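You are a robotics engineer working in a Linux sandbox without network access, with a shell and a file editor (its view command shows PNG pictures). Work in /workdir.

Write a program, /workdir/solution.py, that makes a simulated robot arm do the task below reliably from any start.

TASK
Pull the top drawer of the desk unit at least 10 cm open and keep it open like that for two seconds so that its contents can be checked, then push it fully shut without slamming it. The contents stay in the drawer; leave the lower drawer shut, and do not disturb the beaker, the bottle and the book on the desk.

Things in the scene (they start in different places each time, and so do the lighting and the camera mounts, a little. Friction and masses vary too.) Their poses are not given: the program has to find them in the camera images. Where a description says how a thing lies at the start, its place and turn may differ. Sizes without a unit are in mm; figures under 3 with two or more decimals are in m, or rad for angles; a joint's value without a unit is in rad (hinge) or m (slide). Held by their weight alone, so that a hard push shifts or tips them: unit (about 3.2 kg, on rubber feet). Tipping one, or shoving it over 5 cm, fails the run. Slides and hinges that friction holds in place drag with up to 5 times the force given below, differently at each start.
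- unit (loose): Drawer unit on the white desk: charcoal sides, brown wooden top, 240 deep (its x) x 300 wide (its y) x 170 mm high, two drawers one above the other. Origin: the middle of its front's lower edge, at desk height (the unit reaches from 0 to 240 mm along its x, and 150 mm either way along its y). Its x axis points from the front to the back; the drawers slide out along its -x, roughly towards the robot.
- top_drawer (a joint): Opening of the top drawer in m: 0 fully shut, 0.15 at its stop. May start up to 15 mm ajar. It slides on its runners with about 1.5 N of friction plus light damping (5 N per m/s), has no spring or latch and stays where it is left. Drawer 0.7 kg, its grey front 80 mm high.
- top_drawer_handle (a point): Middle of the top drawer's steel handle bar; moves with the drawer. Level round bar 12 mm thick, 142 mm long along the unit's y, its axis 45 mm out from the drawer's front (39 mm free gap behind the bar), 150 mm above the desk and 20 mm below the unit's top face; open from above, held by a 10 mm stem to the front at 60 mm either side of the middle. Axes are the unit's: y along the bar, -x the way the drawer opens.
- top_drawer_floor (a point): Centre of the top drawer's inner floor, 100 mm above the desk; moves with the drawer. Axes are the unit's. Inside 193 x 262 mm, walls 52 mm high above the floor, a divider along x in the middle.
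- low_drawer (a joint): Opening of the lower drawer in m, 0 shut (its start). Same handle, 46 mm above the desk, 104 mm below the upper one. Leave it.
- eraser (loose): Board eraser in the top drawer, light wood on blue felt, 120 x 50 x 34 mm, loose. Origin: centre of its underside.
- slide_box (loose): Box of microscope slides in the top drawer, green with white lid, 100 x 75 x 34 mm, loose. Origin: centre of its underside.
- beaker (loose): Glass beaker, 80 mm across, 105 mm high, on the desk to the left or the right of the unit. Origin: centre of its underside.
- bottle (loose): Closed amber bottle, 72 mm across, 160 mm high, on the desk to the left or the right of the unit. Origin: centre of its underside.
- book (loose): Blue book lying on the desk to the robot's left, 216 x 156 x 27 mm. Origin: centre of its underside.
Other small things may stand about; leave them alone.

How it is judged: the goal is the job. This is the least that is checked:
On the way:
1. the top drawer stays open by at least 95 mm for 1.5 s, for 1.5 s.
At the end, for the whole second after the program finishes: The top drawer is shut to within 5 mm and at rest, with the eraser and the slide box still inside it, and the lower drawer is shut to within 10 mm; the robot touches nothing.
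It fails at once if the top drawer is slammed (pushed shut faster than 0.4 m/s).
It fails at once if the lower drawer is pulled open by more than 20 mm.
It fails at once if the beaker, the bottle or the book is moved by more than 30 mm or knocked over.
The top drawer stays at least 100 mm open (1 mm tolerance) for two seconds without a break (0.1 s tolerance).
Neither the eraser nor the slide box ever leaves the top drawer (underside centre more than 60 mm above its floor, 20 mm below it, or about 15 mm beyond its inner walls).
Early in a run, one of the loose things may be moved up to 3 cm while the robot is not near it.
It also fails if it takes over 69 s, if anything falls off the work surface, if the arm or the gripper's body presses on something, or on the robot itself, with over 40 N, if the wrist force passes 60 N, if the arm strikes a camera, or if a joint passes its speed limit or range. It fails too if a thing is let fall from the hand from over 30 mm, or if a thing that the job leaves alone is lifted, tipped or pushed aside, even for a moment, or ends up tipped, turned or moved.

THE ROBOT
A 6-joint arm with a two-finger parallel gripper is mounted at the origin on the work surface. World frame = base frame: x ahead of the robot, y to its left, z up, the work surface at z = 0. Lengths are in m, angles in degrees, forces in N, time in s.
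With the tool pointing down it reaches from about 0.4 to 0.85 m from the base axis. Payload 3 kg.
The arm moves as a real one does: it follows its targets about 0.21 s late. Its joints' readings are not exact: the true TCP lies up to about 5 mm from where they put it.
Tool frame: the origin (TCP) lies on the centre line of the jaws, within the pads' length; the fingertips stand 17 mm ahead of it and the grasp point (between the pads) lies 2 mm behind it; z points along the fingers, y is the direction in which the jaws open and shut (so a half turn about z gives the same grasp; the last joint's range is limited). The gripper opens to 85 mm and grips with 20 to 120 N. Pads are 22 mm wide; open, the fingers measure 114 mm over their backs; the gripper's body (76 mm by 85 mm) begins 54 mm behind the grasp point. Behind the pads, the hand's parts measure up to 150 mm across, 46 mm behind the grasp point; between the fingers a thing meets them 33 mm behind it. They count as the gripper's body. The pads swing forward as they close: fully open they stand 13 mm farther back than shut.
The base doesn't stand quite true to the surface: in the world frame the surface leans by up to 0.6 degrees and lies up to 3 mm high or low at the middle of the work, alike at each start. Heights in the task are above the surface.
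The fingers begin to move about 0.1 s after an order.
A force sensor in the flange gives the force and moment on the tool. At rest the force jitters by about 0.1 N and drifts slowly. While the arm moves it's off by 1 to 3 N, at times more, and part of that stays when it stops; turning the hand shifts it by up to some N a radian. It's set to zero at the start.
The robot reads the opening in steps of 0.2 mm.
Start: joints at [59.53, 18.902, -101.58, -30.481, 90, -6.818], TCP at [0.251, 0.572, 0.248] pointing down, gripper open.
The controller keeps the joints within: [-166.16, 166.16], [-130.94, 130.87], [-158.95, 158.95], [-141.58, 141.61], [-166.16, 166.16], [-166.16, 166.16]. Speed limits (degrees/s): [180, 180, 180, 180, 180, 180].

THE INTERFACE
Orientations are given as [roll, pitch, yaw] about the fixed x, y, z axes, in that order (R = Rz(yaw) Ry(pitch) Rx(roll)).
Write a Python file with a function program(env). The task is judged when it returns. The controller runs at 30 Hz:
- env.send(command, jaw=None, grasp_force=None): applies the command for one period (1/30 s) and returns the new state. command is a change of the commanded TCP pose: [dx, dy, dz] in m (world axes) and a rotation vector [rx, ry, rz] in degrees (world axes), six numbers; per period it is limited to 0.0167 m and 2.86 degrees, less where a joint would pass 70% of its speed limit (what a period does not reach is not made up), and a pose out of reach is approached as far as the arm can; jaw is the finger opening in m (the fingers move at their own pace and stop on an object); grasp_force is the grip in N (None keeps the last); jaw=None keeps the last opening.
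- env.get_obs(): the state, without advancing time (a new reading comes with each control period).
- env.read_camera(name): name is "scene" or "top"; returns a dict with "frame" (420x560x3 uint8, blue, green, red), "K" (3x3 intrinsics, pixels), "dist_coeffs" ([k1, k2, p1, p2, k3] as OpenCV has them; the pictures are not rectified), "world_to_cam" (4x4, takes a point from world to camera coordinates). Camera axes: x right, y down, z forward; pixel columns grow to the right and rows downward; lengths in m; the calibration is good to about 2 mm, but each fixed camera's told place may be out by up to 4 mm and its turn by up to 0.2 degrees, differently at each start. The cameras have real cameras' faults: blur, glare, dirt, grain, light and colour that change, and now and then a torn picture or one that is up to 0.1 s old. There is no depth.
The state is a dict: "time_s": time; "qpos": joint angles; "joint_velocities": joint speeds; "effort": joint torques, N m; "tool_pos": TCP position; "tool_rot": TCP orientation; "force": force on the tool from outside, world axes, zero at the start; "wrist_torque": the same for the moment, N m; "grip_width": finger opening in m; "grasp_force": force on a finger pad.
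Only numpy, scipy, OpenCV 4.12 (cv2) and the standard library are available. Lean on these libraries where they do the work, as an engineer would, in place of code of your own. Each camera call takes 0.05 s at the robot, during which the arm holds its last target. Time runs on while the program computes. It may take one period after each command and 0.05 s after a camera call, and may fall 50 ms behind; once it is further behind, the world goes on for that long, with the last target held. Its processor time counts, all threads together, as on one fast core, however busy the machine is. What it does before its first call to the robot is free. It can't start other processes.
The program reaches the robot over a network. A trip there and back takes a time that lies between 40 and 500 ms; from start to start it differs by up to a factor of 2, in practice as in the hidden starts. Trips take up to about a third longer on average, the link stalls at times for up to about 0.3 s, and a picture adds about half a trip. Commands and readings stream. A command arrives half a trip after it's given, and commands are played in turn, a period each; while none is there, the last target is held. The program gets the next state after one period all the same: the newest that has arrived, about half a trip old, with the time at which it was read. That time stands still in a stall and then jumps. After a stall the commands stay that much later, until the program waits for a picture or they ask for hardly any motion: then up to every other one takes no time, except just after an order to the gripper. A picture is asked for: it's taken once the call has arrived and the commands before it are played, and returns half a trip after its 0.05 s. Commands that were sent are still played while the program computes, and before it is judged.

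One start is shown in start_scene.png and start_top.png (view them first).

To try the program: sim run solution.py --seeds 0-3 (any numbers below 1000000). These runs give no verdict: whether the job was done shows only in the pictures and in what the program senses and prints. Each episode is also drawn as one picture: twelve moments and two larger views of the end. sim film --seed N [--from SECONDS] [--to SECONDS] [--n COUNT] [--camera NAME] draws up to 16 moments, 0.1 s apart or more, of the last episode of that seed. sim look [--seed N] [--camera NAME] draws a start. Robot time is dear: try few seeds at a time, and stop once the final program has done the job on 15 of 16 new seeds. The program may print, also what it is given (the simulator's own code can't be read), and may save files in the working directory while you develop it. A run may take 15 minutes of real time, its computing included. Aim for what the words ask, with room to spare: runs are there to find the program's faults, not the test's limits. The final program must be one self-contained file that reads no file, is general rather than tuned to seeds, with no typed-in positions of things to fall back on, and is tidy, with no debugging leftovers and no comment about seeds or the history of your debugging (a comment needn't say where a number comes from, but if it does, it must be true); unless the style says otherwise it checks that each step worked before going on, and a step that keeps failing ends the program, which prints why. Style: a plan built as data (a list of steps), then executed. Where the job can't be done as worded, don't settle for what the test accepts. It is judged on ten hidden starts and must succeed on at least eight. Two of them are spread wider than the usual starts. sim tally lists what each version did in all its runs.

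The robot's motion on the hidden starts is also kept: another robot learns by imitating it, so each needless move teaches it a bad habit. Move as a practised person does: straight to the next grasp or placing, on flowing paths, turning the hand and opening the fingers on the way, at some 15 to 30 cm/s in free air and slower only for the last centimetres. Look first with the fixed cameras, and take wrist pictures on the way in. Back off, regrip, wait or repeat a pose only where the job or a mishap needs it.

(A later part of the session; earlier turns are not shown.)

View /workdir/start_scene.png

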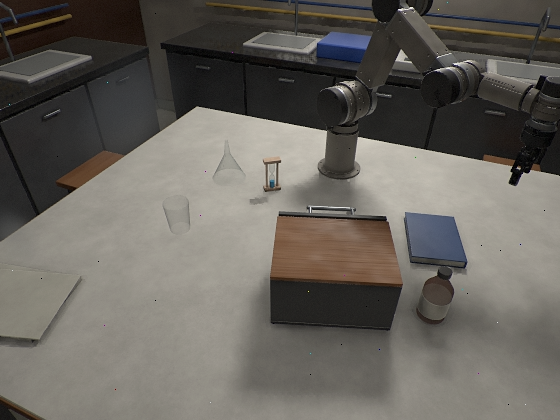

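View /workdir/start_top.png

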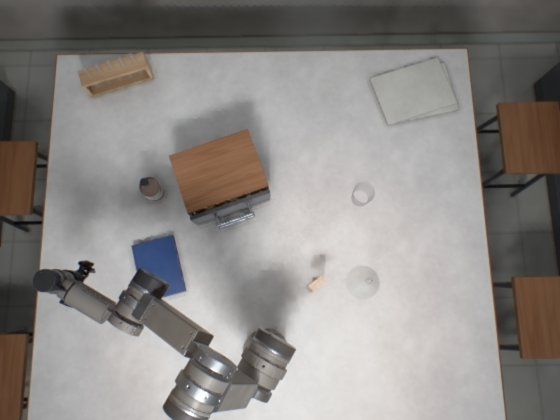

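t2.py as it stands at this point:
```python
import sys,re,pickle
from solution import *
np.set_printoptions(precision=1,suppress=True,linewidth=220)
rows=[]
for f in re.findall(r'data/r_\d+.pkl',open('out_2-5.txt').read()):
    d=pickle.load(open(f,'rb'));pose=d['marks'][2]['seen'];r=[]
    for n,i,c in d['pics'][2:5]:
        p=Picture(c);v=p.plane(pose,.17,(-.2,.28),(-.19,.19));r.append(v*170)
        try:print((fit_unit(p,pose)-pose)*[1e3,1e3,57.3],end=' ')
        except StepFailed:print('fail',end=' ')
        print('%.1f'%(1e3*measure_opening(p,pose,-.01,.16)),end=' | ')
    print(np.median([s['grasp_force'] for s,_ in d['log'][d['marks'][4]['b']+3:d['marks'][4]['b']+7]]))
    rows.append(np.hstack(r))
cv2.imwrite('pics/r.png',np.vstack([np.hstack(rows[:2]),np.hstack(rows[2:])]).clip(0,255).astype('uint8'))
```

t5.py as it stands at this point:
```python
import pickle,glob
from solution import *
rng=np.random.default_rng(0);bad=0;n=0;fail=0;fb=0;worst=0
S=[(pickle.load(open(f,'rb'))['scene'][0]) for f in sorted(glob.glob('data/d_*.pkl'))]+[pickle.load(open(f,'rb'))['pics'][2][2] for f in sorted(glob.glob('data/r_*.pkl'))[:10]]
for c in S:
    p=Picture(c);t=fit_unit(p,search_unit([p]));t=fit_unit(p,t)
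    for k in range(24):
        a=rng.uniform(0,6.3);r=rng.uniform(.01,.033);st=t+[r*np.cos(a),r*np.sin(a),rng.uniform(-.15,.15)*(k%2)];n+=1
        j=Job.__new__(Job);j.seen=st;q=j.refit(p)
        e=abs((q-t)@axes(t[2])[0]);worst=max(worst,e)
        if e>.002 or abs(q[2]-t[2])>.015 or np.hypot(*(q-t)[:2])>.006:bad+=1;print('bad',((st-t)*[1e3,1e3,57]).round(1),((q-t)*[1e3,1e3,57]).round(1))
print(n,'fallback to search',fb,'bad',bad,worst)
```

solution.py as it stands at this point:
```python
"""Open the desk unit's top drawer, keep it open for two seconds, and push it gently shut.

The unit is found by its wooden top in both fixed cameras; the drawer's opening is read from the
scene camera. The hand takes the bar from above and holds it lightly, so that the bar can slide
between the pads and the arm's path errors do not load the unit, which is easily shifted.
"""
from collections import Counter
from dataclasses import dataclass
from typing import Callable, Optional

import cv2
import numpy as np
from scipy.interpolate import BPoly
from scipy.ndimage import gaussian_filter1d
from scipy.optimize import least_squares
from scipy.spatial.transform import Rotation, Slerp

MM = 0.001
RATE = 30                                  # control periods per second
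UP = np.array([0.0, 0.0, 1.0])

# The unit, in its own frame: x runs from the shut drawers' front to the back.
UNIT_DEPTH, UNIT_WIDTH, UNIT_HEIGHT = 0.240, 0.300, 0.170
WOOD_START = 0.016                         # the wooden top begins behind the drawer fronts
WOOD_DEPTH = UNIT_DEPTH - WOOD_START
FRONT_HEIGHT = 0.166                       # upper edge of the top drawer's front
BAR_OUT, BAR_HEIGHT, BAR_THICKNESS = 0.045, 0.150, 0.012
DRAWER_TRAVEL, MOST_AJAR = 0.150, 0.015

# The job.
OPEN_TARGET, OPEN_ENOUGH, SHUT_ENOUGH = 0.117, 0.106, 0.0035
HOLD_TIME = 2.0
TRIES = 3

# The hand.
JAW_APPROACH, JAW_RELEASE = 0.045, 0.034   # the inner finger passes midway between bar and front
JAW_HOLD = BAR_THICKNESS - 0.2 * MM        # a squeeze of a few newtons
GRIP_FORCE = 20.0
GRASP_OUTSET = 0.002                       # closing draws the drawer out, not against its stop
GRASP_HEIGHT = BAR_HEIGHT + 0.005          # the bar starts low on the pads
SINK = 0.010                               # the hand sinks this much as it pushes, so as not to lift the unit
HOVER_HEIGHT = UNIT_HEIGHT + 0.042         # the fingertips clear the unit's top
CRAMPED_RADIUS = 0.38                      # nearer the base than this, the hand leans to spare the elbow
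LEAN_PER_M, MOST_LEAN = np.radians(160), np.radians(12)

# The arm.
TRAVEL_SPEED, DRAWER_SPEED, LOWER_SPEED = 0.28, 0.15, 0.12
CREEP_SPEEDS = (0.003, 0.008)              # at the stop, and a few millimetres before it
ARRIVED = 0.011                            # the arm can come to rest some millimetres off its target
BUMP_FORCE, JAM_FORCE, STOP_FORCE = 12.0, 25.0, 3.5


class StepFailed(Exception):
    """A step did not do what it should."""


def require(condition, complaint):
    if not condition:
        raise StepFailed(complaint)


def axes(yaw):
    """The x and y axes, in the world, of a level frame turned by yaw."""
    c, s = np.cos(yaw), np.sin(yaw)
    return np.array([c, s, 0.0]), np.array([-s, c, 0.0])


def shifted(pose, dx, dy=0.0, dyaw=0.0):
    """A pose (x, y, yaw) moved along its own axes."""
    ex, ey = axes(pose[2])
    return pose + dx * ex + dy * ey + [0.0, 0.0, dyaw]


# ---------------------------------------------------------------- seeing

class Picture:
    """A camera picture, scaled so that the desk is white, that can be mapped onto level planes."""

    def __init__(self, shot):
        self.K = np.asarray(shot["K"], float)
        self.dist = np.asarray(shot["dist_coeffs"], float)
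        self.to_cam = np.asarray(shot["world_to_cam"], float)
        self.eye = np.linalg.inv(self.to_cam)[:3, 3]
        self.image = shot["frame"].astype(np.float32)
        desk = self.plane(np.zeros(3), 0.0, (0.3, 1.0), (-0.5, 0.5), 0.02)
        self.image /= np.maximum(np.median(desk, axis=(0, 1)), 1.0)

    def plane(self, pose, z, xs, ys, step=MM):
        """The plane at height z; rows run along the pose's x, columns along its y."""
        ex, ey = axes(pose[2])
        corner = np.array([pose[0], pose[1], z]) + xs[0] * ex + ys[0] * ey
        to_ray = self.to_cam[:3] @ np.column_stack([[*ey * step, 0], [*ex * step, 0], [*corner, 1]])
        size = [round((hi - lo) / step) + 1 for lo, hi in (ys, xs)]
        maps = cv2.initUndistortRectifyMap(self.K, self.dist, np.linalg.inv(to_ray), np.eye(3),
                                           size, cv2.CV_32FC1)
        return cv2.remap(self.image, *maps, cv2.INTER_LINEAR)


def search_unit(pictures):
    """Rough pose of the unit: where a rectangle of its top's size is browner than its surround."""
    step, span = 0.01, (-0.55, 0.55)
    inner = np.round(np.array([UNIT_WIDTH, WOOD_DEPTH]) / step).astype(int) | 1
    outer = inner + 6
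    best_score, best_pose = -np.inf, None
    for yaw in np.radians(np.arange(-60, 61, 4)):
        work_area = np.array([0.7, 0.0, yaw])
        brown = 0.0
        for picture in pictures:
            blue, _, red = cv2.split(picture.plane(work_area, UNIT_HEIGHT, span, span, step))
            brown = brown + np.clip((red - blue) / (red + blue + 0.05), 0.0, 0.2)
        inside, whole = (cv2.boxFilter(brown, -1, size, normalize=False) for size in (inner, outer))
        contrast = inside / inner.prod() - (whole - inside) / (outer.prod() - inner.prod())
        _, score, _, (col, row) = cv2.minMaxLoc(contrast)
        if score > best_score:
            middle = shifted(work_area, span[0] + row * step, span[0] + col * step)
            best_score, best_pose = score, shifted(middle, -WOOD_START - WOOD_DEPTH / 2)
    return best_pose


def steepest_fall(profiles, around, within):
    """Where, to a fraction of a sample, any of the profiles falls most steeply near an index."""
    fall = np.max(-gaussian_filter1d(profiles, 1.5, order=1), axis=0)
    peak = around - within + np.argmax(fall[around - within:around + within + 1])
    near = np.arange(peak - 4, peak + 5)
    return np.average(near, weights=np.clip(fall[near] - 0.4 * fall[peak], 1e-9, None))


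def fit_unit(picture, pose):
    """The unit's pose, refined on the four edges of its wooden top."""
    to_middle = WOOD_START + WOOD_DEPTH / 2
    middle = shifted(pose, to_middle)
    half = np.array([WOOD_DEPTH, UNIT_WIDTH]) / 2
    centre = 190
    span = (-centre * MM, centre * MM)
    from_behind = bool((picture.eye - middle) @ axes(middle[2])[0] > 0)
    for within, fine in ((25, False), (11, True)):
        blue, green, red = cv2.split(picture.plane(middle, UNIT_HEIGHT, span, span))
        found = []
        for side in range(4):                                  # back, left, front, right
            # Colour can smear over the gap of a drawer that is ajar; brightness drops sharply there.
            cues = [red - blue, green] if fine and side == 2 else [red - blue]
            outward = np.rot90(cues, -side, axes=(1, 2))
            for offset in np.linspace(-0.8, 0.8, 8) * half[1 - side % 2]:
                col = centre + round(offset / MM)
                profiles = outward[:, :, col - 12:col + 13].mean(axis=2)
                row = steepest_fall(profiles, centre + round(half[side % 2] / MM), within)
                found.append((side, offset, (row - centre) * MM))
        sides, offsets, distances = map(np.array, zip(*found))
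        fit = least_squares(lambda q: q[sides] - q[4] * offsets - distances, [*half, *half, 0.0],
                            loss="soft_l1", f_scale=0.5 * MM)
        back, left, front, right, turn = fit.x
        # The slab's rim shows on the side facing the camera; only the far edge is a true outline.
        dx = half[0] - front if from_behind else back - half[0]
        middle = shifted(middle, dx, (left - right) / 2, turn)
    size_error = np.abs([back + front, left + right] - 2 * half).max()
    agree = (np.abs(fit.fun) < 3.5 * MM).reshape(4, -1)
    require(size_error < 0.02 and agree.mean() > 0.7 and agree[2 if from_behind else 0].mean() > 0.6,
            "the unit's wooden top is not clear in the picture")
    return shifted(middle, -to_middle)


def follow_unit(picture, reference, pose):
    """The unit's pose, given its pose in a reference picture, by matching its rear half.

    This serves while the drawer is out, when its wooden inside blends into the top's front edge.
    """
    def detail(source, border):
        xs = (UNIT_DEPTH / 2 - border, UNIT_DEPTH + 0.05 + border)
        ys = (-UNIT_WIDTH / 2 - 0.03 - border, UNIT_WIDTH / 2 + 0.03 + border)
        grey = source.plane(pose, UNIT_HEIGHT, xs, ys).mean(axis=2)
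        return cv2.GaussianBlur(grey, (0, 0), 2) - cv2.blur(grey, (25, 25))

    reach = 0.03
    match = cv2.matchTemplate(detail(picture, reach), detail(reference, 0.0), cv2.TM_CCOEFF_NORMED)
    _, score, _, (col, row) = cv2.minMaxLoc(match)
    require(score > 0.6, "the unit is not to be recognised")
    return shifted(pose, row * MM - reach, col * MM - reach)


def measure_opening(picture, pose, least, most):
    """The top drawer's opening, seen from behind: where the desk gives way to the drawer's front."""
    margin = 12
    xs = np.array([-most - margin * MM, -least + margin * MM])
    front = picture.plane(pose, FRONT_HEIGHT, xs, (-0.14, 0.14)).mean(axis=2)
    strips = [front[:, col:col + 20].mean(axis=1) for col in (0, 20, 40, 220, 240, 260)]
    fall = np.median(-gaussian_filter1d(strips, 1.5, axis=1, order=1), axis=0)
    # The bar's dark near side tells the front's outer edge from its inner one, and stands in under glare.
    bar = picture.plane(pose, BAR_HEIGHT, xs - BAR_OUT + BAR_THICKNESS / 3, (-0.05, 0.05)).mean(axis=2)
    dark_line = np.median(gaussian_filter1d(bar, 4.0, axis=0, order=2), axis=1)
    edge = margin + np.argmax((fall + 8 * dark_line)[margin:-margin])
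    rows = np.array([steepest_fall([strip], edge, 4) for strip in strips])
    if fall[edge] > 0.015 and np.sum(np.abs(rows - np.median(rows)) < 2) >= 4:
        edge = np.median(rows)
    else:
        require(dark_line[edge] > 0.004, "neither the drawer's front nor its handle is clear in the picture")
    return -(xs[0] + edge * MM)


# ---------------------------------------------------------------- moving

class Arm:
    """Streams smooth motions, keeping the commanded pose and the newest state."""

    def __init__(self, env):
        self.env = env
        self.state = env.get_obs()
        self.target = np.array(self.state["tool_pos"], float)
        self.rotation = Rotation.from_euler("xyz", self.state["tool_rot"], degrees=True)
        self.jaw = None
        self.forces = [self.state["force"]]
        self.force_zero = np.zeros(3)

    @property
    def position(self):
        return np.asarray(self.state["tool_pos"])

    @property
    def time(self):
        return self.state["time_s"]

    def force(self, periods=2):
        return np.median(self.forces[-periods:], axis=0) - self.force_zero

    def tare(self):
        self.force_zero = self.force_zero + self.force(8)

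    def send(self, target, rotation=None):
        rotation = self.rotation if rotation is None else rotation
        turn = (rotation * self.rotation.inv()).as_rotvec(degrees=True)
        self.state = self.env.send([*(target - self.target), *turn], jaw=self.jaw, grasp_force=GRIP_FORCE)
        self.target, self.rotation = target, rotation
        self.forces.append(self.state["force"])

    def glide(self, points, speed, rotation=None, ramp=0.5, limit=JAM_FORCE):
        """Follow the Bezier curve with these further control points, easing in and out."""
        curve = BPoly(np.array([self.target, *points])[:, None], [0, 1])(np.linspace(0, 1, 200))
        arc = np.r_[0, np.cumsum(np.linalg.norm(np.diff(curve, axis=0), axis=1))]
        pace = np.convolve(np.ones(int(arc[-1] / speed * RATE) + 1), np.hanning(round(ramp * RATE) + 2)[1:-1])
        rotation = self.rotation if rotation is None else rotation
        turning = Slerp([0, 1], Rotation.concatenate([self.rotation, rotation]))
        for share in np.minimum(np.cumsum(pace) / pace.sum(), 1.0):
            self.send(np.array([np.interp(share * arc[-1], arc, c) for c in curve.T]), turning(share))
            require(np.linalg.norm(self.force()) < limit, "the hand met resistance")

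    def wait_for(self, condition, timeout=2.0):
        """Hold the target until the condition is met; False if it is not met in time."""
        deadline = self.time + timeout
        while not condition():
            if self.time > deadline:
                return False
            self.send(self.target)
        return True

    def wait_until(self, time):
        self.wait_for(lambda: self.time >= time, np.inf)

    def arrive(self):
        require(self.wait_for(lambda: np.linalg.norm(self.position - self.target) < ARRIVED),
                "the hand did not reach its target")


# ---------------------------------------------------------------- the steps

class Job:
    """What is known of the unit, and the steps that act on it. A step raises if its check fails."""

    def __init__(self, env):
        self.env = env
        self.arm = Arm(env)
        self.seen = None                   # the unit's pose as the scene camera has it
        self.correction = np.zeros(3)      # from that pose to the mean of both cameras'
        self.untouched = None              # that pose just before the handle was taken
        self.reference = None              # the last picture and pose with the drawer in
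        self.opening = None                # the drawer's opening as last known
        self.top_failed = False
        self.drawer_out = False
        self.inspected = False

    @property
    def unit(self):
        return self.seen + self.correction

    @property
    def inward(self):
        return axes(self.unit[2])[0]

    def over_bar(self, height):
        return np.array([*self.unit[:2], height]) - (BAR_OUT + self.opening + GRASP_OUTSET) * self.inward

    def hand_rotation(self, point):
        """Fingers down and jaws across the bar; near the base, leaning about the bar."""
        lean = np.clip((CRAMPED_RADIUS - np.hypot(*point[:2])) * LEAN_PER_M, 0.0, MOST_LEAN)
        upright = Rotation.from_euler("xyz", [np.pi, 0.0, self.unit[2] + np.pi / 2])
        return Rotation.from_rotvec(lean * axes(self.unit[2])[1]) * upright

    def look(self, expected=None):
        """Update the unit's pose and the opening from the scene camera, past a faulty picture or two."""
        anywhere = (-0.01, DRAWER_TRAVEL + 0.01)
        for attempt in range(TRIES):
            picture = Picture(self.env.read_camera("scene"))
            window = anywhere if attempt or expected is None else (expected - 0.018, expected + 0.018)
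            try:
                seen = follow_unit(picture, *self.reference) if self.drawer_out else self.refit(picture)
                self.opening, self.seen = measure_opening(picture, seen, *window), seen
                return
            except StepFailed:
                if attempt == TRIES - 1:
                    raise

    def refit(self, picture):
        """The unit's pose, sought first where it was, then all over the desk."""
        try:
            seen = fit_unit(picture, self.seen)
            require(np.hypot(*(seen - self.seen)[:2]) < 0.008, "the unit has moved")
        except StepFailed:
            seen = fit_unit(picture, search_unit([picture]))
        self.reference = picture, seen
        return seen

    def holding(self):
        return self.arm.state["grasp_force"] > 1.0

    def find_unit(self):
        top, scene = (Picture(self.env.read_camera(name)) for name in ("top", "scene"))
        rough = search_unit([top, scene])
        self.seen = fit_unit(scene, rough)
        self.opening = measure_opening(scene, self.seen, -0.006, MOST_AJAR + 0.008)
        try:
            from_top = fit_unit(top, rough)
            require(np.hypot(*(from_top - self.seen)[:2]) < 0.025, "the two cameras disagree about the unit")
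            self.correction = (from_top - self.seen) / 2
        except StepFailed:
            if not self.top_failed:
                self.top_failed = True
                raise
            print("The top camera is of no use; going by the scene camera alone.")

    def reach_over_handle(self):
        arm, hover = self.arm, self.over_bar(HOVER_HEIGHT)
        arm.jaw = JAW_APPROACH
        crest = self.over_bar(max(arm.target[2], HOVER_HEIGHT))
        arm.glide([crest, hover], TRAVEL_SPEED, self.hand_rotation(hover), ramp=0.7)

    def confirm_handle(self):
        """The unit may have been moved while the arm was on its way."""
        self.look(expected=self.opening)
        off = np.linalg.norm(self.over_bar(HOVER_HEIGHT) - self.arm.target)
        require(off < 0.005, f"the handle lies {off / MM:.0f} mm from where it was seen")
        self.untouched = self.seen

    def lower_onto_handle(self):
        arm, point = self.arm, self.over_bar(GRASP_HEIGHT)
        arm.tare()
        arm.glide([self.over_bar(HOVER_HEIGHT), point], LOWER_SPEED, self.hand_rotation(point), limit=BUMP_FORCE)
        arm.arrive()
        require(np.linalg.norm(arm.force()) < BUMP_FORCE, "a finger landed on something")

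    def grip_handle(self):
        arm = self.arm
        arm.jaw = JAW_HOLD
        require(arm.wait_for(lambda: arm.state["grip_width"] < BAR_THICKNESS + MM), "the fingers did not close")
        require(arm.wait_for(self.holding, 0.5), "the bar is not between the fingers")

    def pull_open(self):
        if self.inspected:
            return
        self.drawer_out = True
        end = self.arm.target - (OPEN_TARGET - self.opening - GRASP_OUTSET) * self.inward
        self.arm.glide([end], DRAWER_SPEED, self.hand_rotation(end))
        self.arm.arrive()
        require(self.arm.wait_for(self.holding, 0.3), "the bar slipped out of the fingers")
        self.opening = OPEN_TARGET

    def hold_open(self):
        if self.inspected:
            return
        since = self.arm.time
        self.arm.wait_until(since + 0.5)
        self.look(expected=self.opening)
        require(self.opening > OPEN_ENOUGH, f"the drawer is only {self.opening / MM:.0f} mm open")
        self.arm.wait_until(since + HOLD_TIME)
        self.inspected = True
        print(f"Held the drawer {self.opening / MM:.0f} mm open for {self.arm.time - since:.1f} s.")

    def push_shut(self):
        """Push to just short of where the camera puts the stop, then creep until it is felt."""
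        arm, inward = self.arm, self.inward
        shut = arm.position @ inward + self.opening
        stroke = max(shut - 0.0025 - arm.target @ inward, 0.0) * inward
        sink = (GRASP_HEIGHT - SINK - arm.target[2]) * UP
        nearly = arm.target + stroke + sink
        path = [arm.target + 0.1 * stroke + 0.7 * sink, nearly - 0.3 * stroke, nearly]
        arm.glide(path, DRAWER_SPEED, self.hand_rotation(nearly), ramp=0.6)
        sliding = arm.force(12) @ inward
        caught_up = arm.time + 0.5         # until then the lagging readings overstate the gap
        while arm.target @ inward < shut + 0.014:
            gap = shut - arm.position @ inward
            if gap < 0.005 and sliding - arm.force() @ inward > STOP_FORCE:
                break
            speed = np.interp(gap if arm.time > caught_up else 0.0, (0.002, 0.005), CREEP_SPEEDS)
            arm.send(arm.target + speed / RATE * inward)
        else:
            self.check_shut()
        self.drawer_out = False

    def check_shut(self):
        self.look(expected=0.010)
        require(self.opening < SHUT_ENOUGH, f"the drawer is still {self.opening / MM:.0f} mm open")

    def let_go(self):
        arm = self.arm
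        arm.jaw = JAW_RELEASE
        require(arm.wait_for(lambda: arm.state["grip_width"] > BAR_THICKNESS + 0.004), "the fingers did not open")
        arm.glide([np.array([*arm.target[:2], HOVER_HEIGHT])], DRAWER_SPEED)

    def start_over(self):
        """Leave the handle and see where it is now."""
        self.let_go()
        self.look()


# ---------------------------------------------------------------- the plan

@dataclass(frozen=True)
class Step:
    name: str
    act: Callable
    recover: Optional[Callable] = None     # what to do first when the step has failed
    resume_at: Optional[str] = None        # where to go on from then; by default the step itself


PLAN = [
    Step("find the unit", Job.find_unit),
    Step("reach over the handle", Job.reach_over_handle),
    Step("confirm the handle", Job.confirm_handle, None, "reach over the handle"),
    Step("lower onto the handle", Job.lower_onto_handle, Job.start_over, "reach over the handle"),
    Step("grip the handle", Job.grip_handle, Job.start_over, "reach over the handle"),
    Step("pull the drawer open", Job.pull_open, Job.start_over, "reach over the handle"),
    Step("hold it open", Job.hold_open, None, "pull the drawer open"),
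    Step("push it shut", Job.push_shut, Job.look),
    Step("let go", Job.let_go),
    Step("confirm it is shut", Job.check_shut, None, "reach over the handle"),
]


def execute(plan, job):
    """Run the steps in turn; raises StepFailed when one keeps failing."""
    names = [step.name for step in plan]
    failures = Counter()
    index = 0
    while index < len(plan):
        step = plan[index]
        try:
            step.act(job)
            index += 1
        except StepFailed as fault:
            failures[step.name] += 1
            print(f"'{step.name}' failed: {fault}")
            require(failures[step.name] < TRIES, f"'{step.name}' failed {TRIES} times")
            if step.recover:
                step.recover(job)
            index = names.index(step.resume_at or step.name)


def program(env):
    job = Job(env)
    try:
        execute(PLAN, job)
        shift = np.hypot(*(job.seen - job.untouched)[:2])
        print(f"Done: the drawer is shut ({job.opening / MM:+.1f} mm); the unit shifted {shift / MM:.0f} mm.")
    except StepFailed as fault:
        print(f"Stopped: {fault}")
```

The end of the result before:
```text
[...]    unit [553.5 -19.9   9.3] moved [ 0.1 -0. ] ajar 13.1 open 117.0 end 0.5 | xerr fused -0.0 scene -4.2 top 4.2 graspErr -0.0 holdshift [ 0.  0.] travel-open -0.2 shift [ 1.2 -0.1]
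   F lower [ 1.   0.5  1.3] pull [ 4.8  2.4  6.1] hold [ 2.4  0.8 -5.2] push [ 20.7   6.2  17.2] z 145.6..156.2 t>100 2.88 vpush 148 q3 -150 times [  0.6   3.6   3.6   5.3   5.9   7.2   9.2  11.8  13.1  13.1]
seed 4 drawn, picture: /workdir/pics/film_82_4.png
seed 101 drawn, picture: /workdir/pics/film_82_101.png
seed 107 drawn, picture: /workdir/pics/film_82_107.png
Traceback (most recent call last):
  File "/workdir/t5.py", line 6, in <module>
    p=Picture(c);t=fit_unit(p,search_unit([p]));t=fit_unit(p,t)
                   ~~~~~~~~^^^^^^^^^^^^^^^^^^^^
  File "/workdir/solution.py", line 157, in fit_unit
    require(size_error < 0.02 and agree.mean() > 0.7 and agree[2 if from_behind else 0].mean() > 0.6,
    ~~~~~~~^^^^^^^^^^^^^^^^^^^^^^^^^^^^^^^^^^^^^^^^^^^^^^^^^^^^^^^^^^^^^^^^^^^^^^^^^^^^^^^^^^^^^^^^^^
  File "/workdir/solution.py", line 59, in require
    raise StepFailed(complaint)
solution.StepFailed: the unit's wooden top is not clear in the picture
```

```bash
cd /workdir; cat > t10.py <<'E'
exec(open('t7.py').read().split("R={}")[0])
from solution import *
S=np.array([1e3,1e3,57.3]);E=[];ims=[]
for i,(t,s) in enumerate(pairs):
    p=Picture(s);r2=search_unit([Picture(t),p]);q=fit_unit(p,r2);r=search_unit([p]);E.append([*(r-q)*S,*(r2-q)*S])
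    try:e=(fit_unit(p,r)-q)*S
    except StepFailed:e=np.array([99,0,0])
    if abs(e).max()>1.5:print(i,(r-q)*S,e);ims.append(s['frame'])
print(np.abs(E).max(0),np.median(E,0))
if ims:cv2.imwrite('pics/r.png',np.hstack(ims[:4]))
E
python3 t10.py
```

View /workdir/pics/r.png

```text
19 [ -59.4 -772.5   43. ] [99  0  0]
[ 59.4 772.5  43.   12.2  10.9   4.5] [ 4.4 -0.4  0.4 -1.8 -1.8  0.4]
```

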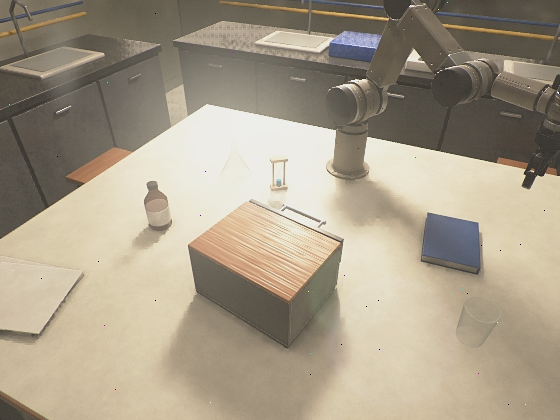

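```bash
cd /workdir; python3 - <<'E'
s=open('solution.py').read()
a=s.index("def search_unit(");b=s.index("def steepest_fall")
s=s[:a]+'''def search_unit(pictures, around=(0.7, 0.0, 0.0), reach=0.4, turn=60):
    """Rough pose of the unit: where a rectangle of its top's size is browner than its surround.

    The top's middle is sought within reach of a pose (by default, all over the desk ahead of the
    robot), turned by up to so many degrees from it.
    """
    step, border = 0.01, 20
    span = (-reach - border * step, reach + border * step)
    inner = np.round(np.array([UNIT_WIDTH, WOOD_DEPTH]) / step).astype(int) | 1
    outer = inner + 6
    best_score, best_pose = -np.inf, None
    for dyaw in np.radians(np.arange(-turn, turn + 1, 4)):
        frame = shifted(np.asarray(around), 0.0, dyaw=dyaw)
        brown = 0.0
        for picture in pictures:
            blue, _, red = cv2.split(picture.plane(frame, UNIT_HEIGHT, span, span, step))
            brown = brown + np.clip((red - blue) / (red + blue + 0.05), 0.0, 0.2)
        inside, whole = (cv2.boxFilter(brown, -1, size, normalize=False) for size in (inner, outer))
        contrast = inside / inner.prod() - (whole - inside) / (outer.prod() - inner.prod())
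        _, score, _, (col, row) = cv2.minMaxLoc(contrast[border:-border, border:-border])
        if score > best_score:
            best_score, best_pose = score, shifted(frame, row * step - reach - WOOD_MIDDLE, col * step - reach)
    return best_pose


'''+s[b:]
def rep(a,b):
    global s
    assert s.count(a)==1,a
    s=s.replace(a,b)
rep("WOOD_DEPTH = UNIT_DEPTH - WOOD_START\n","WOOD_DEPTH, WOOD_MIDDLE = UNIT_DEPTH - WOOD_START, (UNIT_DEPTH + WOOD_START) / 2\n")
rep("    to_middle = WOOD_START + WOOD_DEPTH / 2\n","")
s=s.replace("to_middle","WOOD_MIDDLE")
rep("seen = fit_unit(picture, search_unit([picture]))","seen = fit_unit(picture, search_unit([picture], shifted(self.seen, WOOD_MIDDLE), reach=0.1, turn=20))")
rep("then all over the desk.\"\"\"\n        try","then round about.\"\"\"\n        try")
open('solution.py','w').write(s)
s=open('t5.py').read().replace("range(24)","range(10)")
s=s.replace("j.seen=st;q=j.refit(p)","j.seen=st\n        try:q=j.refit(p)\n        except StepFailed:print('fail');continue")
open('t5.py','w').write(s)
E
python3 t10.py; python3 t5.py; awk 'length>120' solution.py; sim run solution.py --seeds 300-307
```

```text
[10.5  9.6  3.5 12.2 10.9  4.5] [ 4.5 -0.2  0.4 -1.8 -1.8  0.4]
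bad [  4.6 -14.6  -7.7] [  4.  -12.1  -0.1]
bad [ 27.4 -11.7  -1.9] [27.4 -8.4  0.1]
560 fallback to search 0 bad 2 0.028671925114939906
seed 300: ran (14.73 s)
  peaks (forces smoothed over 0.04 s; joint_speed as a share of its limit): {'wrist_N': 38.96, 'joint_speed': 0.23}
  printed:
    Held the drawer 121 mm open for 2.0 s.
    Done: the drawer is shut (+0.3 mm); the unit shifted 1 mm.
seed 301: ran (15.28 s)
  peaks (forces smoothed over 0.04 s; joint_speed as a share of its limit): {'wrist_N': 28.97, 'joint_speed': 0.27}
  printed:
    Held the drawer 120 mm open for 2.0 s.
    Done: the drawer is shut (+0.1 mm); the unit shifted 1 mm.
seed 302: ran (14.79 s)
  peaks (forces smoothed over 0.04 s; joint_speed as a share of its limit): {'wrist_N': 24.06, 'joint_speed': 0.25}
  printed:
    Held the drawer 117 mm open for 2.0 s.
    Done: the drawer is shut (+0.4 mm); the unit shifted 1 mm.
seed 303: ran (14.85 s)
  peaks (forces smoothed over 0.04 s; joint_speed as a share of its limit): {'wrist_N': 20.43, 'joint_speed': 0.22}
  printed:
    Held the drawer 122 mm open for 2.0 s.
    Done: the drawer is shut (-0.3 mm); the unit shifted 1 mm.
seed 304: ran (14.87 s)
  peaks (forces smoothed over 0.04 s; joint_speed as a share of its limit): {'wrist_N': 16.69, 'joint_speed': 0.27}
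  printed:
    Held the drawer 123 mm open for 2.0 s.
    Done: the drawer is shut (+0.6 mm); the unit shifted 2 mm.
seed 305: ran (14.26 s)
  peaks (forces smoothed over 0.04 s; joint_speed as a share of its limit): {'wrist_N': 25.93, 'joint_speed': 0.26}
  printed:
    Held the drawer 122 mm open for 2.0 s.
    Done: the drawer is shut (+0.3 mm); the unit shifted 2 mm.
seed 306: ran (15.74 s)
  peaks (forces smoothed over 0.04 s; joint_speed as a share of its limit): {'wrist_N': 27.04, 'joint_speed': 0.28}
  printed:
    Held the drawer 118 mm open for 2.0 s.
    Done: the drawer is shut (+0.3 mm); the unit shifted 0 mm.
seed 307: ran (15.0 s)
  peaks (forces smoothed over 0.04 s; joint_speed as a share of its limit): {'wrist_N': 23.94, 'joint_speed': 0.3}
  printed:
    Held the drawer 119 mm open for 2.0 s.
    Done: the drawer is shut (+0.3 mm); the unit shifted 1 mm.
seed 300 drawn, picture: /workdir/pics/film_90_300.png
seed 301 drawn, picture: /workdir/pics/film_90_301.png
seed 302 drawn, picture: /workdir/pics/film_90_302.png
seed 303 drawn, picture: /workdir/pics/film_90_303.png
seed 304 drawn, picture: /workdir/pics/film_90_304.png
seed 305 drawn, picture: /workdir/pics/film_90_305.png
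seed 306 drawn, picture: /workdir/pics/film_90_306.png
seed 307 drawn, picture: /workdir/pics/film_90_307.png
8 run
```

```bash
cd /workdir; python3 - <<'E'
s=open('solution.py').read()
a=s.index("    def refit(");b=s.index("    def holding")
s=s[:a]+'''    def refit(self, picture):
        """The unit's pose, sought afresh round where it was."""
        rough = search_unit([picture], shifted(self.seen, WOOD_MIDDLE), reach=0.1, turn=20)
        seen = fit_unit(picture, rough)
        self.reference = picture, seen
        return seen

'''+s[b:]
open('solution.py','w').write(s)
E
python3 t5.py; cat > t11.py <<'E'
import pickle,glob
from solution import *
E=[]
for f in sorted(glob.glob('data/r_*.pkl')):
    d=pickle.load(open(f,'rb'))
    if not d['marks'][-1]['name'].startswith('confirm it'):continue
    j=Job.__new__(Job);j.seen=d['marks'][2]['seen'];p=Picture(d['pics'][-1][2]);q=j.refit(p);E.append(measure_opening(p,q,-.008,.028)*1e3)
print(np.round(E,1))
E
python3 t11.py
sed 's/if gap < 0.005 and sliding/if gap < -0.005 and sliding/; s/^CREEP_SPEEDS = (0.003, 0.008)/CREEP_SPEEDS = (0.012, 0.012)/' solution.py > over.py; sim run over.py --seeds 300
```

```text
560 fallback to search 0 bad 0 0.00011232662426821436
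[ 0.1 -0.  -0.3 -0.1  0.5 -0.2 -0.1  0.4 -0.6  0.4  0.5 -0.3  0.  -0.
 -0.2 -0.1  0.5  0. ]
seed 300: ran (14.49 s)
  peaks (forces smoothed over 0.04 s; joint_speed as a share of its limit): {'wrist_N': 36.54, 'joint_speed': 0.23}
  printed:
    Held the drawer 121 mm open for 2.0 s.
    Done: the drawer is shut (+0.2 mm); the unit shifted 10 mm.
seed 300 drawn, picture: /workdir/pics/film_91_300.png
1 run
```

```bash
cd /workdir; md5sum solution.py; sim run solution.py --seeds 400-407 | grep -v "printed:" | sed 's/(forces smoothed.*limit)//'
```

```text
6ca9ae49614504bb2377c7286c34a0a7  solution.py
seed 400: ran (15.59 s)
  peaks : {'wrist_N': 29.42, 'joint_speed': 0.24}
    Held the drawer 121 mm open for 2.0 s.
    Done: the drawer is shut (+0.2 mm); the unit shifted 2 mm.
seed 401: ran (15.21 s)
  peaks : {'wrist_N': 36.45, 'joint_speed': 0.27}
    Held the drawer 119 mm open for 2.0 s.
    Done: the drawer is shut (+0.2 mm); the unit shifted 1 mm.
seed 402: ran (15.22 s)
  peaks : {'wrist_N': 36.94, 'joint_speed': 0.21}
    Held the drawer 125 mm open for 2.0 s.
    Done: the drawer is shut (-0.2 mm); the unit shifted 1 mm.
seed 403: ran (14.42 s)
  peaks : {'wrist_N': 31.05, 'joint_speed': 0.28}
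    Held the drawer 122 mm open for 2.0 s.
    Done: the drawer is shut (+0.0 mm); the unit shifted 1 mm.
seed 404: ran (14.76 s)
  peaks : {'wrist_N': 25.2, 'joint_speed': 0.26}
    Held the drawer 117 mm open for 2.0 s.
    Done: the drawer is shut (-0.2 mm); the unit shifted 1 mm.
seed 405: ran (15.03 s)
  peaks : {'wrist_N': 21.98, 'joint_speed': 0.26}
    Held the drawer 123 mm open for 2.0 s.
    Done: the drawer is shut (+0.6 mm); the unit shifted 1 mm.
seed 406: ran (14.83 s)
  peaks : {'wrist_N': 23.4, 'joint_speed': 0.24}
    Held the drawer 124 mm open for 2.0 s.
    Done: the drawer is shut (+0.1 mm); the unit shifted 1 mm.
seed 407: ran (15.84 s)
  peaks : {'wrist_N': 20.73, 'joint_speed': 0.24}
    Held the drawer 121 mm open for 2.0 s.
    Done: the drawer is shut (+0.3 mm); the unit shifted 3 mm.
seed 400 drawn, picture: /workdir/pics/film_99_400.png
seed 401 drawn, picture: /workdir/pics/film_99_401.png
seed 402 drawn, picture: /workdir/pics/film_99_402.png
seed 403 drawn, picture: /workdir/pics/film_99_403.png
seed 404 drawn, picture: /workdir/pics/film_99_404.png
seed 405 drawn, picture: /workdir/pics/film_99_405.png
seed 406 drawn, picture: /workdir/pics/film_99_406.png
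seed 407 drawn, picture: /workdir/pics/film_99_407.png
8 run
```

```bash
cd /workdir; sim run solution.py --seeds 408-415 | grep -v "printed:" | sed 's/(forces smoothed.*limit)//'; python3 - <<'E'
import cv2,glob,numpy as np
fs=[sorted(glob.glob(f'pics/film_*_{s}.png'))[-1] for s in range(400,416)]
T=[]
for f in fs:
    im=cv2.imread(f);a=im[0:225,0:300];m=im[225:450,900:1200];e=im[450:675,900:1200];T.append(np.hstack([a,m,e]))
cv2.imwrite('pics/r.png',np.vstack([np.hstack(T[i:i+2]) for i in range(0,16,2)]))
E
```

View /workdir/pics/r.png

View /workdir/pics/film_99_401.png

```text
seed 408: ran (15.1 s)
  peaks : {'wrist_N': 33.63, 'joint_speed': 0.22}
    Held the drawer 125 mm open for 2.0 s.
    Done: the drawer is shut (-0.3 mm); the unit shifted 1 mm.
seed 409: ran (15.83 s)
  peaks : {'wrist_N': 24.2, 'joint_speed': 0.28}
    Held the drawer 122 mm open for 2.0 s.
    Done: the drawer is shut (+0.6 mm); the unit shifted 1 mm.
seed 410: ran (14.53 s)
  peaks : {'wrist_N': 35.52, 'joint_speed': 0.25}
    Held the drawer 123 mm open for 2.0 s.
    Done: the drawer is shut (+0.4 mm); the unit shifted 1 mm.
seed 411: ran (14.1 s)
  peaks : {'wrist_N': 20.05, 'joint_speed': 0.26}
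    Held the drawer 125 mm open for 2.0 s.
    Done: the drawer is shut (+0.2 mm); the unit shifted 1 mm.
seed 412: ran (15.77 s)
  peaks : {'wrist_N': 22.45, 'joint_speed': 0.19}
    Held the drawer 121 mm open for 2.0 s.
    Done: the drawer is shut (-0.8 mm); the unit shifted 2 mm.
seed 413: ran (15.17 s)
  peaks : {'wrist_N': 33.15, 'joint_speed': 0.2}
    Held the drawer 114 mm open for 2.0 s.
    Done: the drawer is shut (-0.2 mm); the unit shifted 1 mm.
seed 414: ran (15.48 s)
  peaks : {'wrist_N': 21.42, 'joint_speed': 0.25}
    Held the drawer 120 mm open for 2.0 s.
    Done: the drawer is shut (-0.0 mm); the unit shifted 1 mm.
seed 415: ran (15.35 s)
  peaks : {'wrist_N': 18.09, 'joint_speed': 0.24}
    Held the drawer 116 mm open for 2.0 s.
    Done: the drawer is shut (-0.4 mm); the unit shifted 1 mm.
seed 408 drawn, picture: /workdir/pics/film_107_408.png
seed 409 drawn, picture: /workdir/pics/film_107_409.png
seed 410 drawn, picture: /workdir/pics/film_107_410.png
seed 411 drawn, picture: /workdir/pics/film_107_411.png
seed 412 drawn, picture: /workdir/pics/film_107_412.png
seed 413 drawn, picture: /workdir/pics/film_107_413.png
seed 414 drawn, picture: /workdir/pics/film_107_414.png
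seed 415 drawn, picture: /workdir/pics/film_107_415.png
8 run
```

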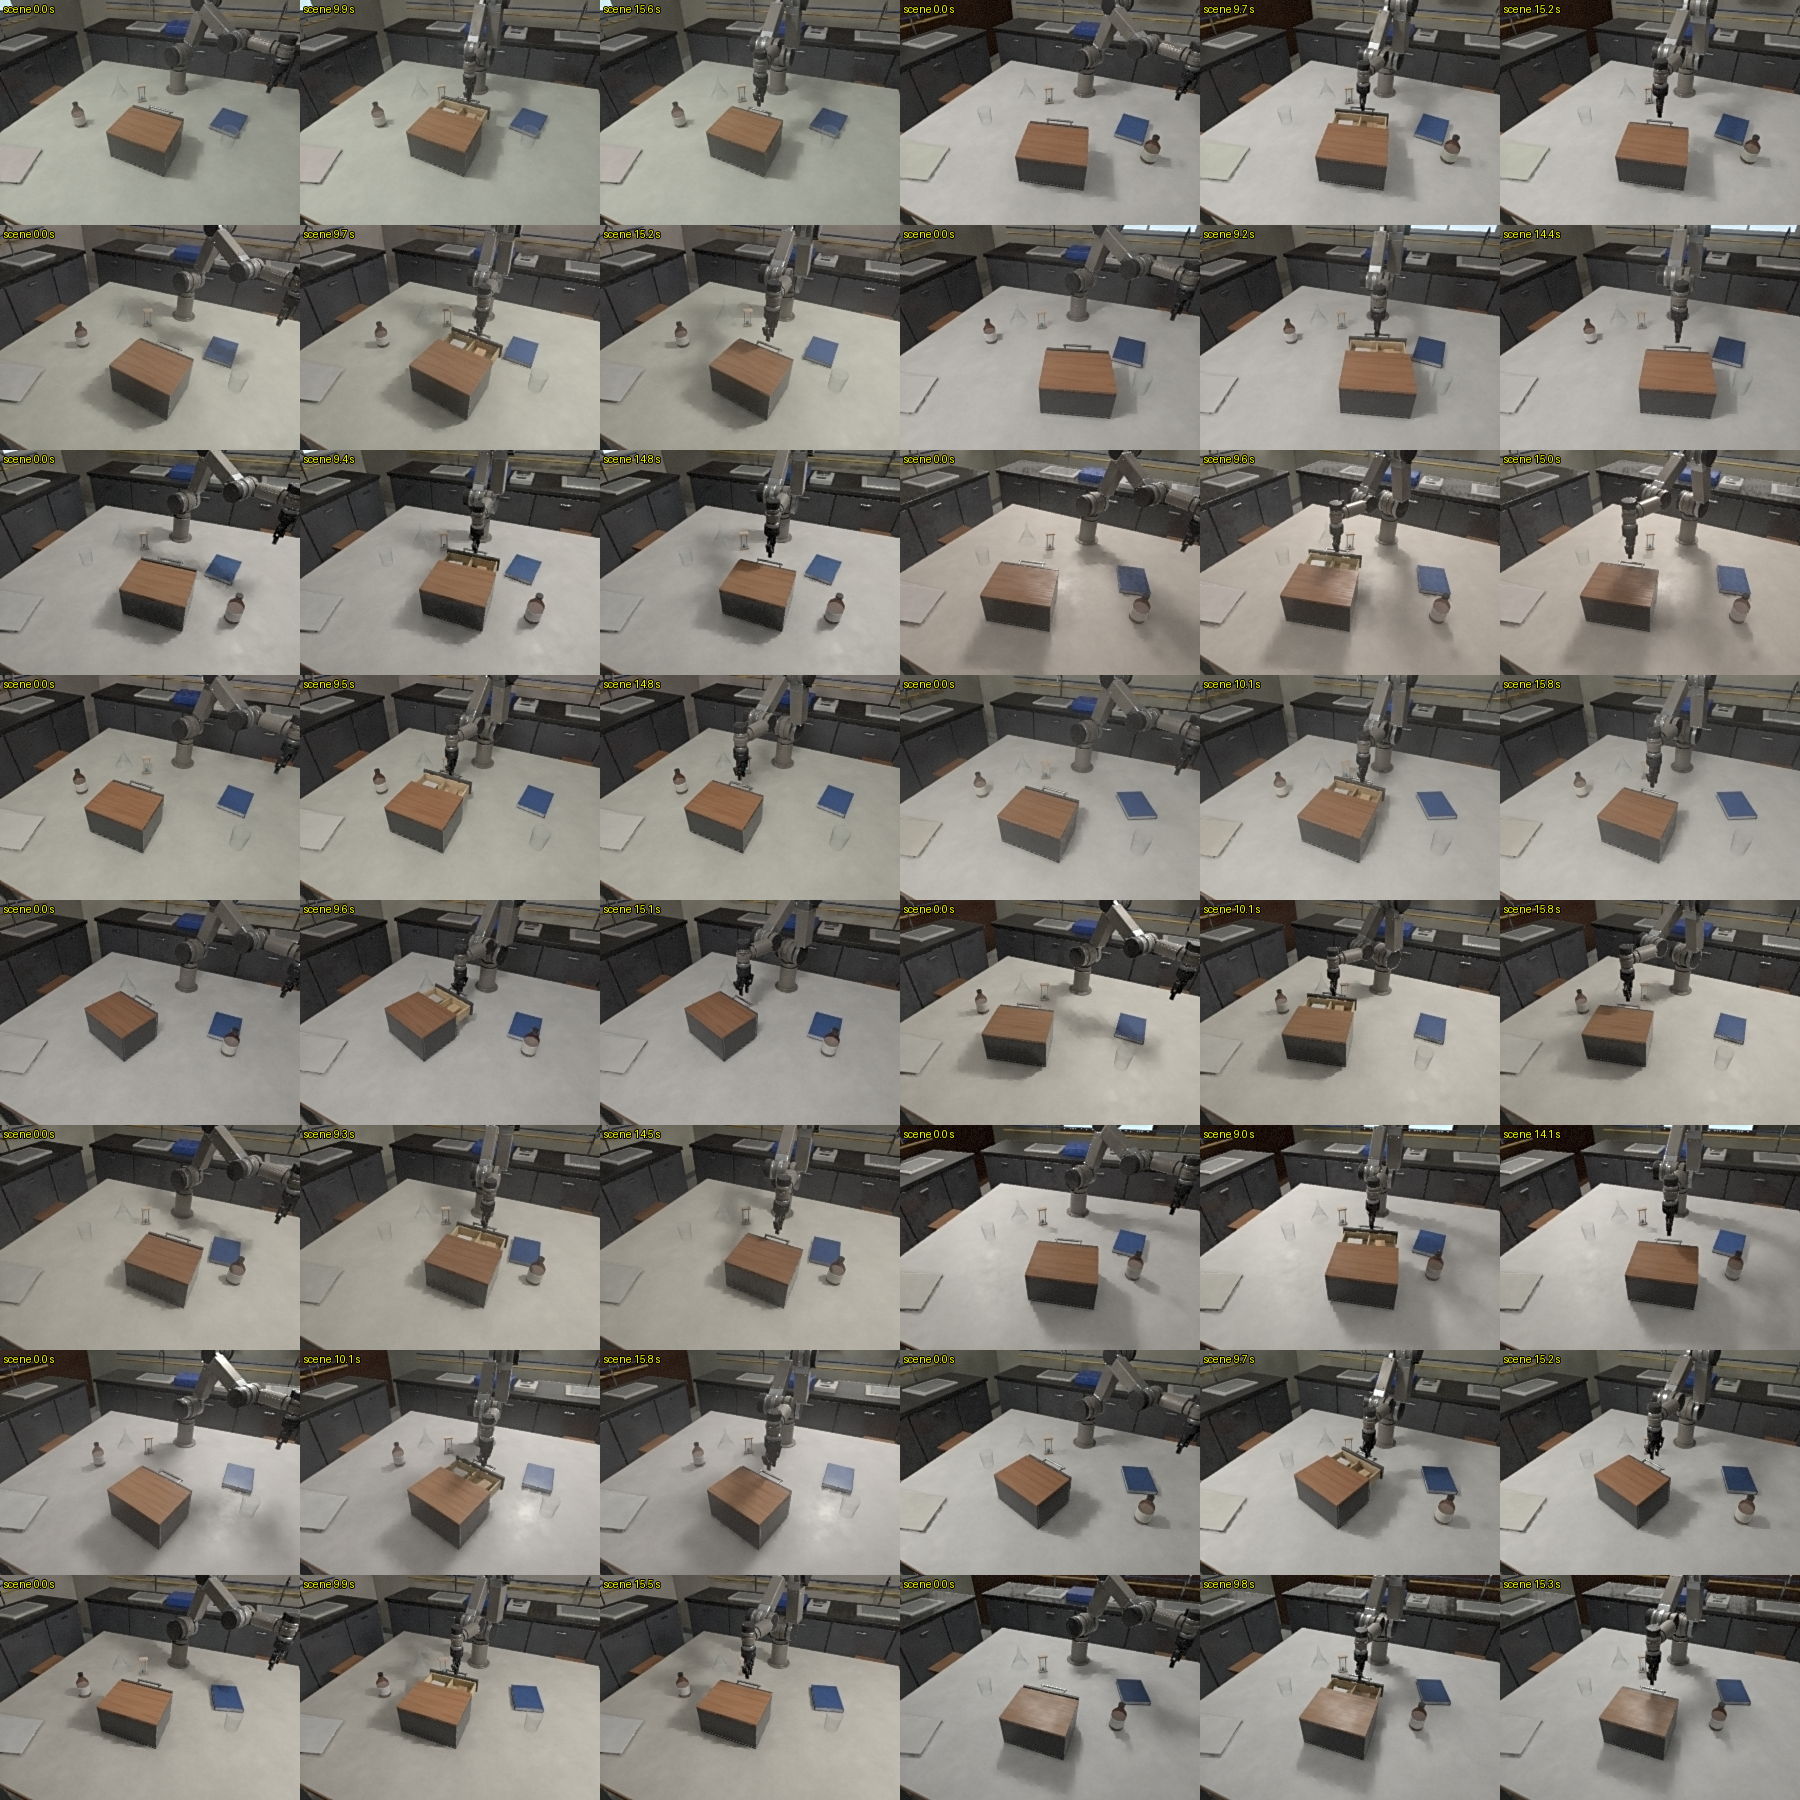

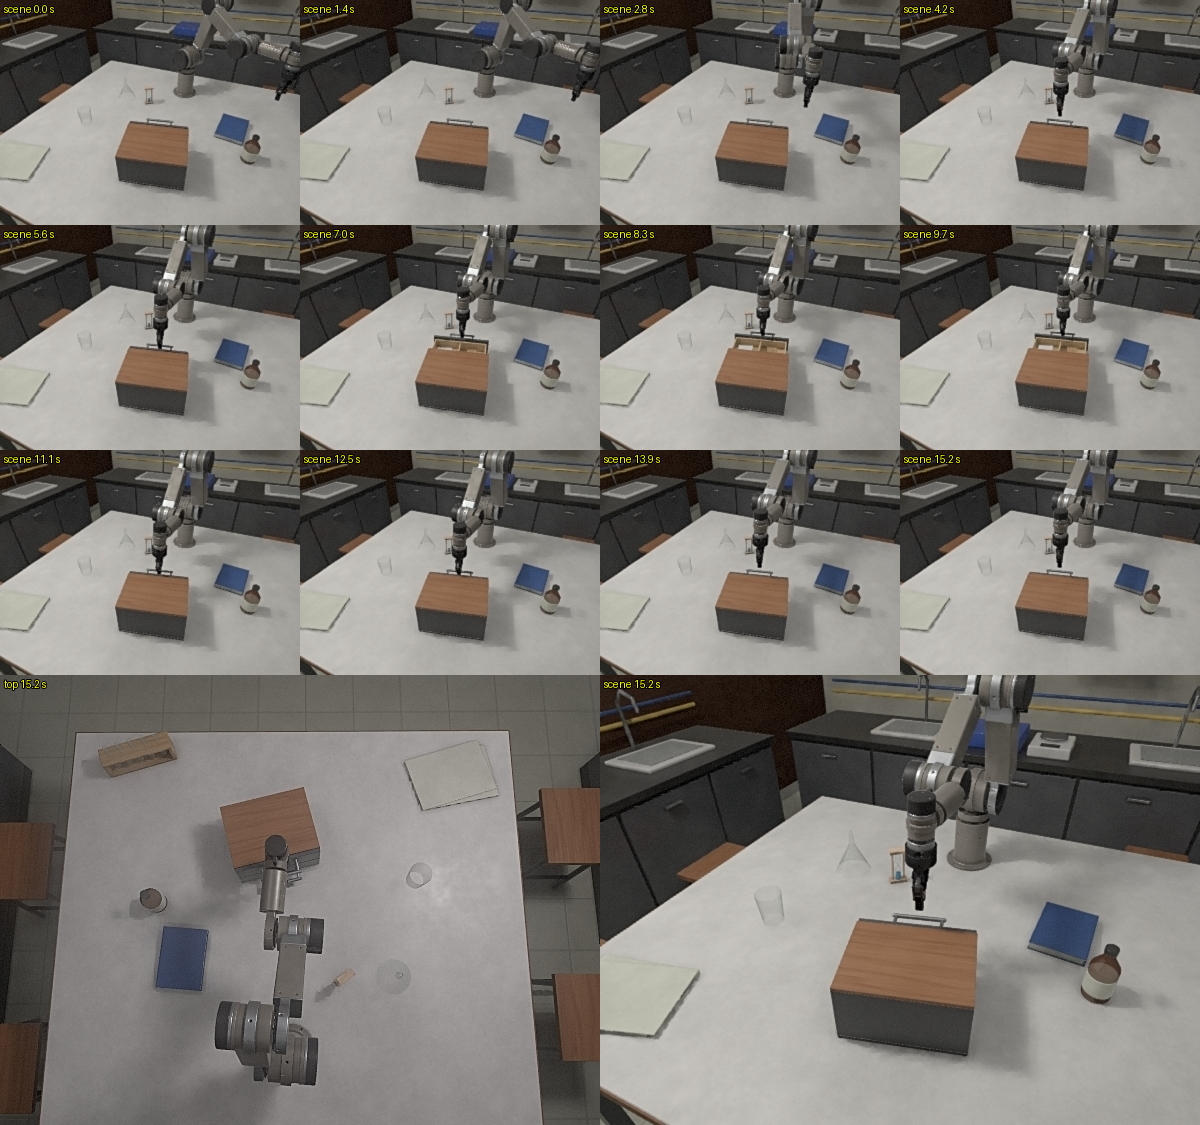

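```bash
cd /workdir; mkdir -p dev && for f in *.py *.txt *.sh; do [ $f = solution.py ] || mv $f dev/; done; mv data dev/; rm -rf __pycache__; md5sum solution.py; sim tally | tail -25; sed -n '/the plan$/,$p' solution.py; ls
```

```text
6ca9ae49614504bb2377c7286c34a0a7  solution.py
versions 1-4: 50 runs
version 5, dev.py: 4 runs, on seeds 2-5; peak wrist force 18 N, highest fall 0 mm, largest shift of a thing to be left alone 0 mm
version 6, dev.py: 6 runs, on seeds 4,6-10; peak wrist force 31 N, highest fall 0 mm, largest shift of a thing to be left alone 0 mm
version 7, probe.py: 2 runs, on seeds 7,9; peak wrist force 29 N, highest fall 0 mm, largest shift of a thing to be left alone 0 mm
version 8, dev.py: 4 runs, on seeds 3-4,6,8; peak wrist force 29 N, highest fall 0 mm, largest shift of a thing to be left alone 0 mm
version 9, devinj.py: 1 runs, on seeds 11; peak wrist force 29 N, highest fall 0 mm, largest shift of a thing to be left alone 0 mm
version 10, devinj.py: 1 runs, on seeds 12; peak wrist force 19 N, highest fall 0 mm, largest shift of a thing to be left alone 0 mm
version 11, solution.py: 8 runs, on seeds 100-107; peak wrist force 37 N, highest fall 0 mm, largest shift of a thing to be left alone 0 mm
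version 12, dev.py: 3 runs, on seeds 101,106-107; peak wrist force 37 N, highest fall 0 mm, largest shift of a thing to be left alone 0 mm
version 13, dev.py: 3 runs, on seeds 4,101,107; peak wrist force 33 N, highest fall 0 mm, largest shift of a thing to be left alone 0 mm
version 14, solution.py: 8 runs, on seeds 300-307; peak wrist force 39 N, highest fall 0 mm, largest shift of a thing to be left alone 0 mm
version 15, over.py: 1 runs, on seeds 300; peak wrist force 36 N, highest fall 0 mm, largest shift of a thing to be left alone 0 mm
version 16, solution.py as it stands: 16 runs, on seeds 400-415; peak wrist force 37 N, highest fall 0 mm, largest shift of a thing to be left alone 0 mm
# ---------------------------------------------------------------- the plan

@dataclass(frozen=True)
class Step:
    name: str
    act: Callable
    recover: Optional[Callable] = None     # what to do first when the step has failed
    resume_at: Optional[str] = None        # where to go on from then; by default the step itself


PLAN = [
    Step("find the unit", Job.find_unit),
    Step("reach over the handle", Job.reach_over_handle),
    Step("confirm the handle", Job.confirm_handle, None, "reach over the handle"),
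    Step("lower onto the handle", Job.lower_onto_handle, Job.start_over, "reach over the handle"),
    Step("grip the handle", Job.grip_handle, Job.start_over, "reach over the handle"),
    Step("pull the drawer open", Job.pull_open, Job.start_over, "reach over the handle"),
    Step("hold it open", Job.hold_open, None, "pull the drawer open"),
    Step("push it shut", Job.push_shut, Job.look),
    Step("let go", Job.let_go),
    Step("confirm it is shut", Job.check_shut, None, "reach over the handle"),
]


def execute(plan, job):
    """Run the steps in turn; raises StepFailed when one keeps failing."""
    names = [step.name for step in plan]
    failures = Counter()
    index = 0
    while index < len(plan):
        step = plan[index]
        try:
            step.act(job)
            index += 1
        except StepFailed as fault:
            failures[step.name] += 1
            print(f"'{step.name}' failed: {fault}")
            require(failures[step.name] < TRIES, f"'{step.name}' failed {TRIES} times")
            if step.recover:
                step.recover(job)
            index = names.index(step.resume_at or step.name)


def program(env):
    job = Job(env)
    try:
        execute(PLAN, job)
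        shift = np.hypot(*(job.seen - job.untouched)[:2])
        print(f"Done: the drawer is shut ({job.opening / MM:+.1f} mm); the unit shifted {shift / MM:.0f} mm.")
    except StepFailed as fault:
        print(f"Stopped: {fault}")
dev
pics
solution.py
start_scene.png
start_top.png
```

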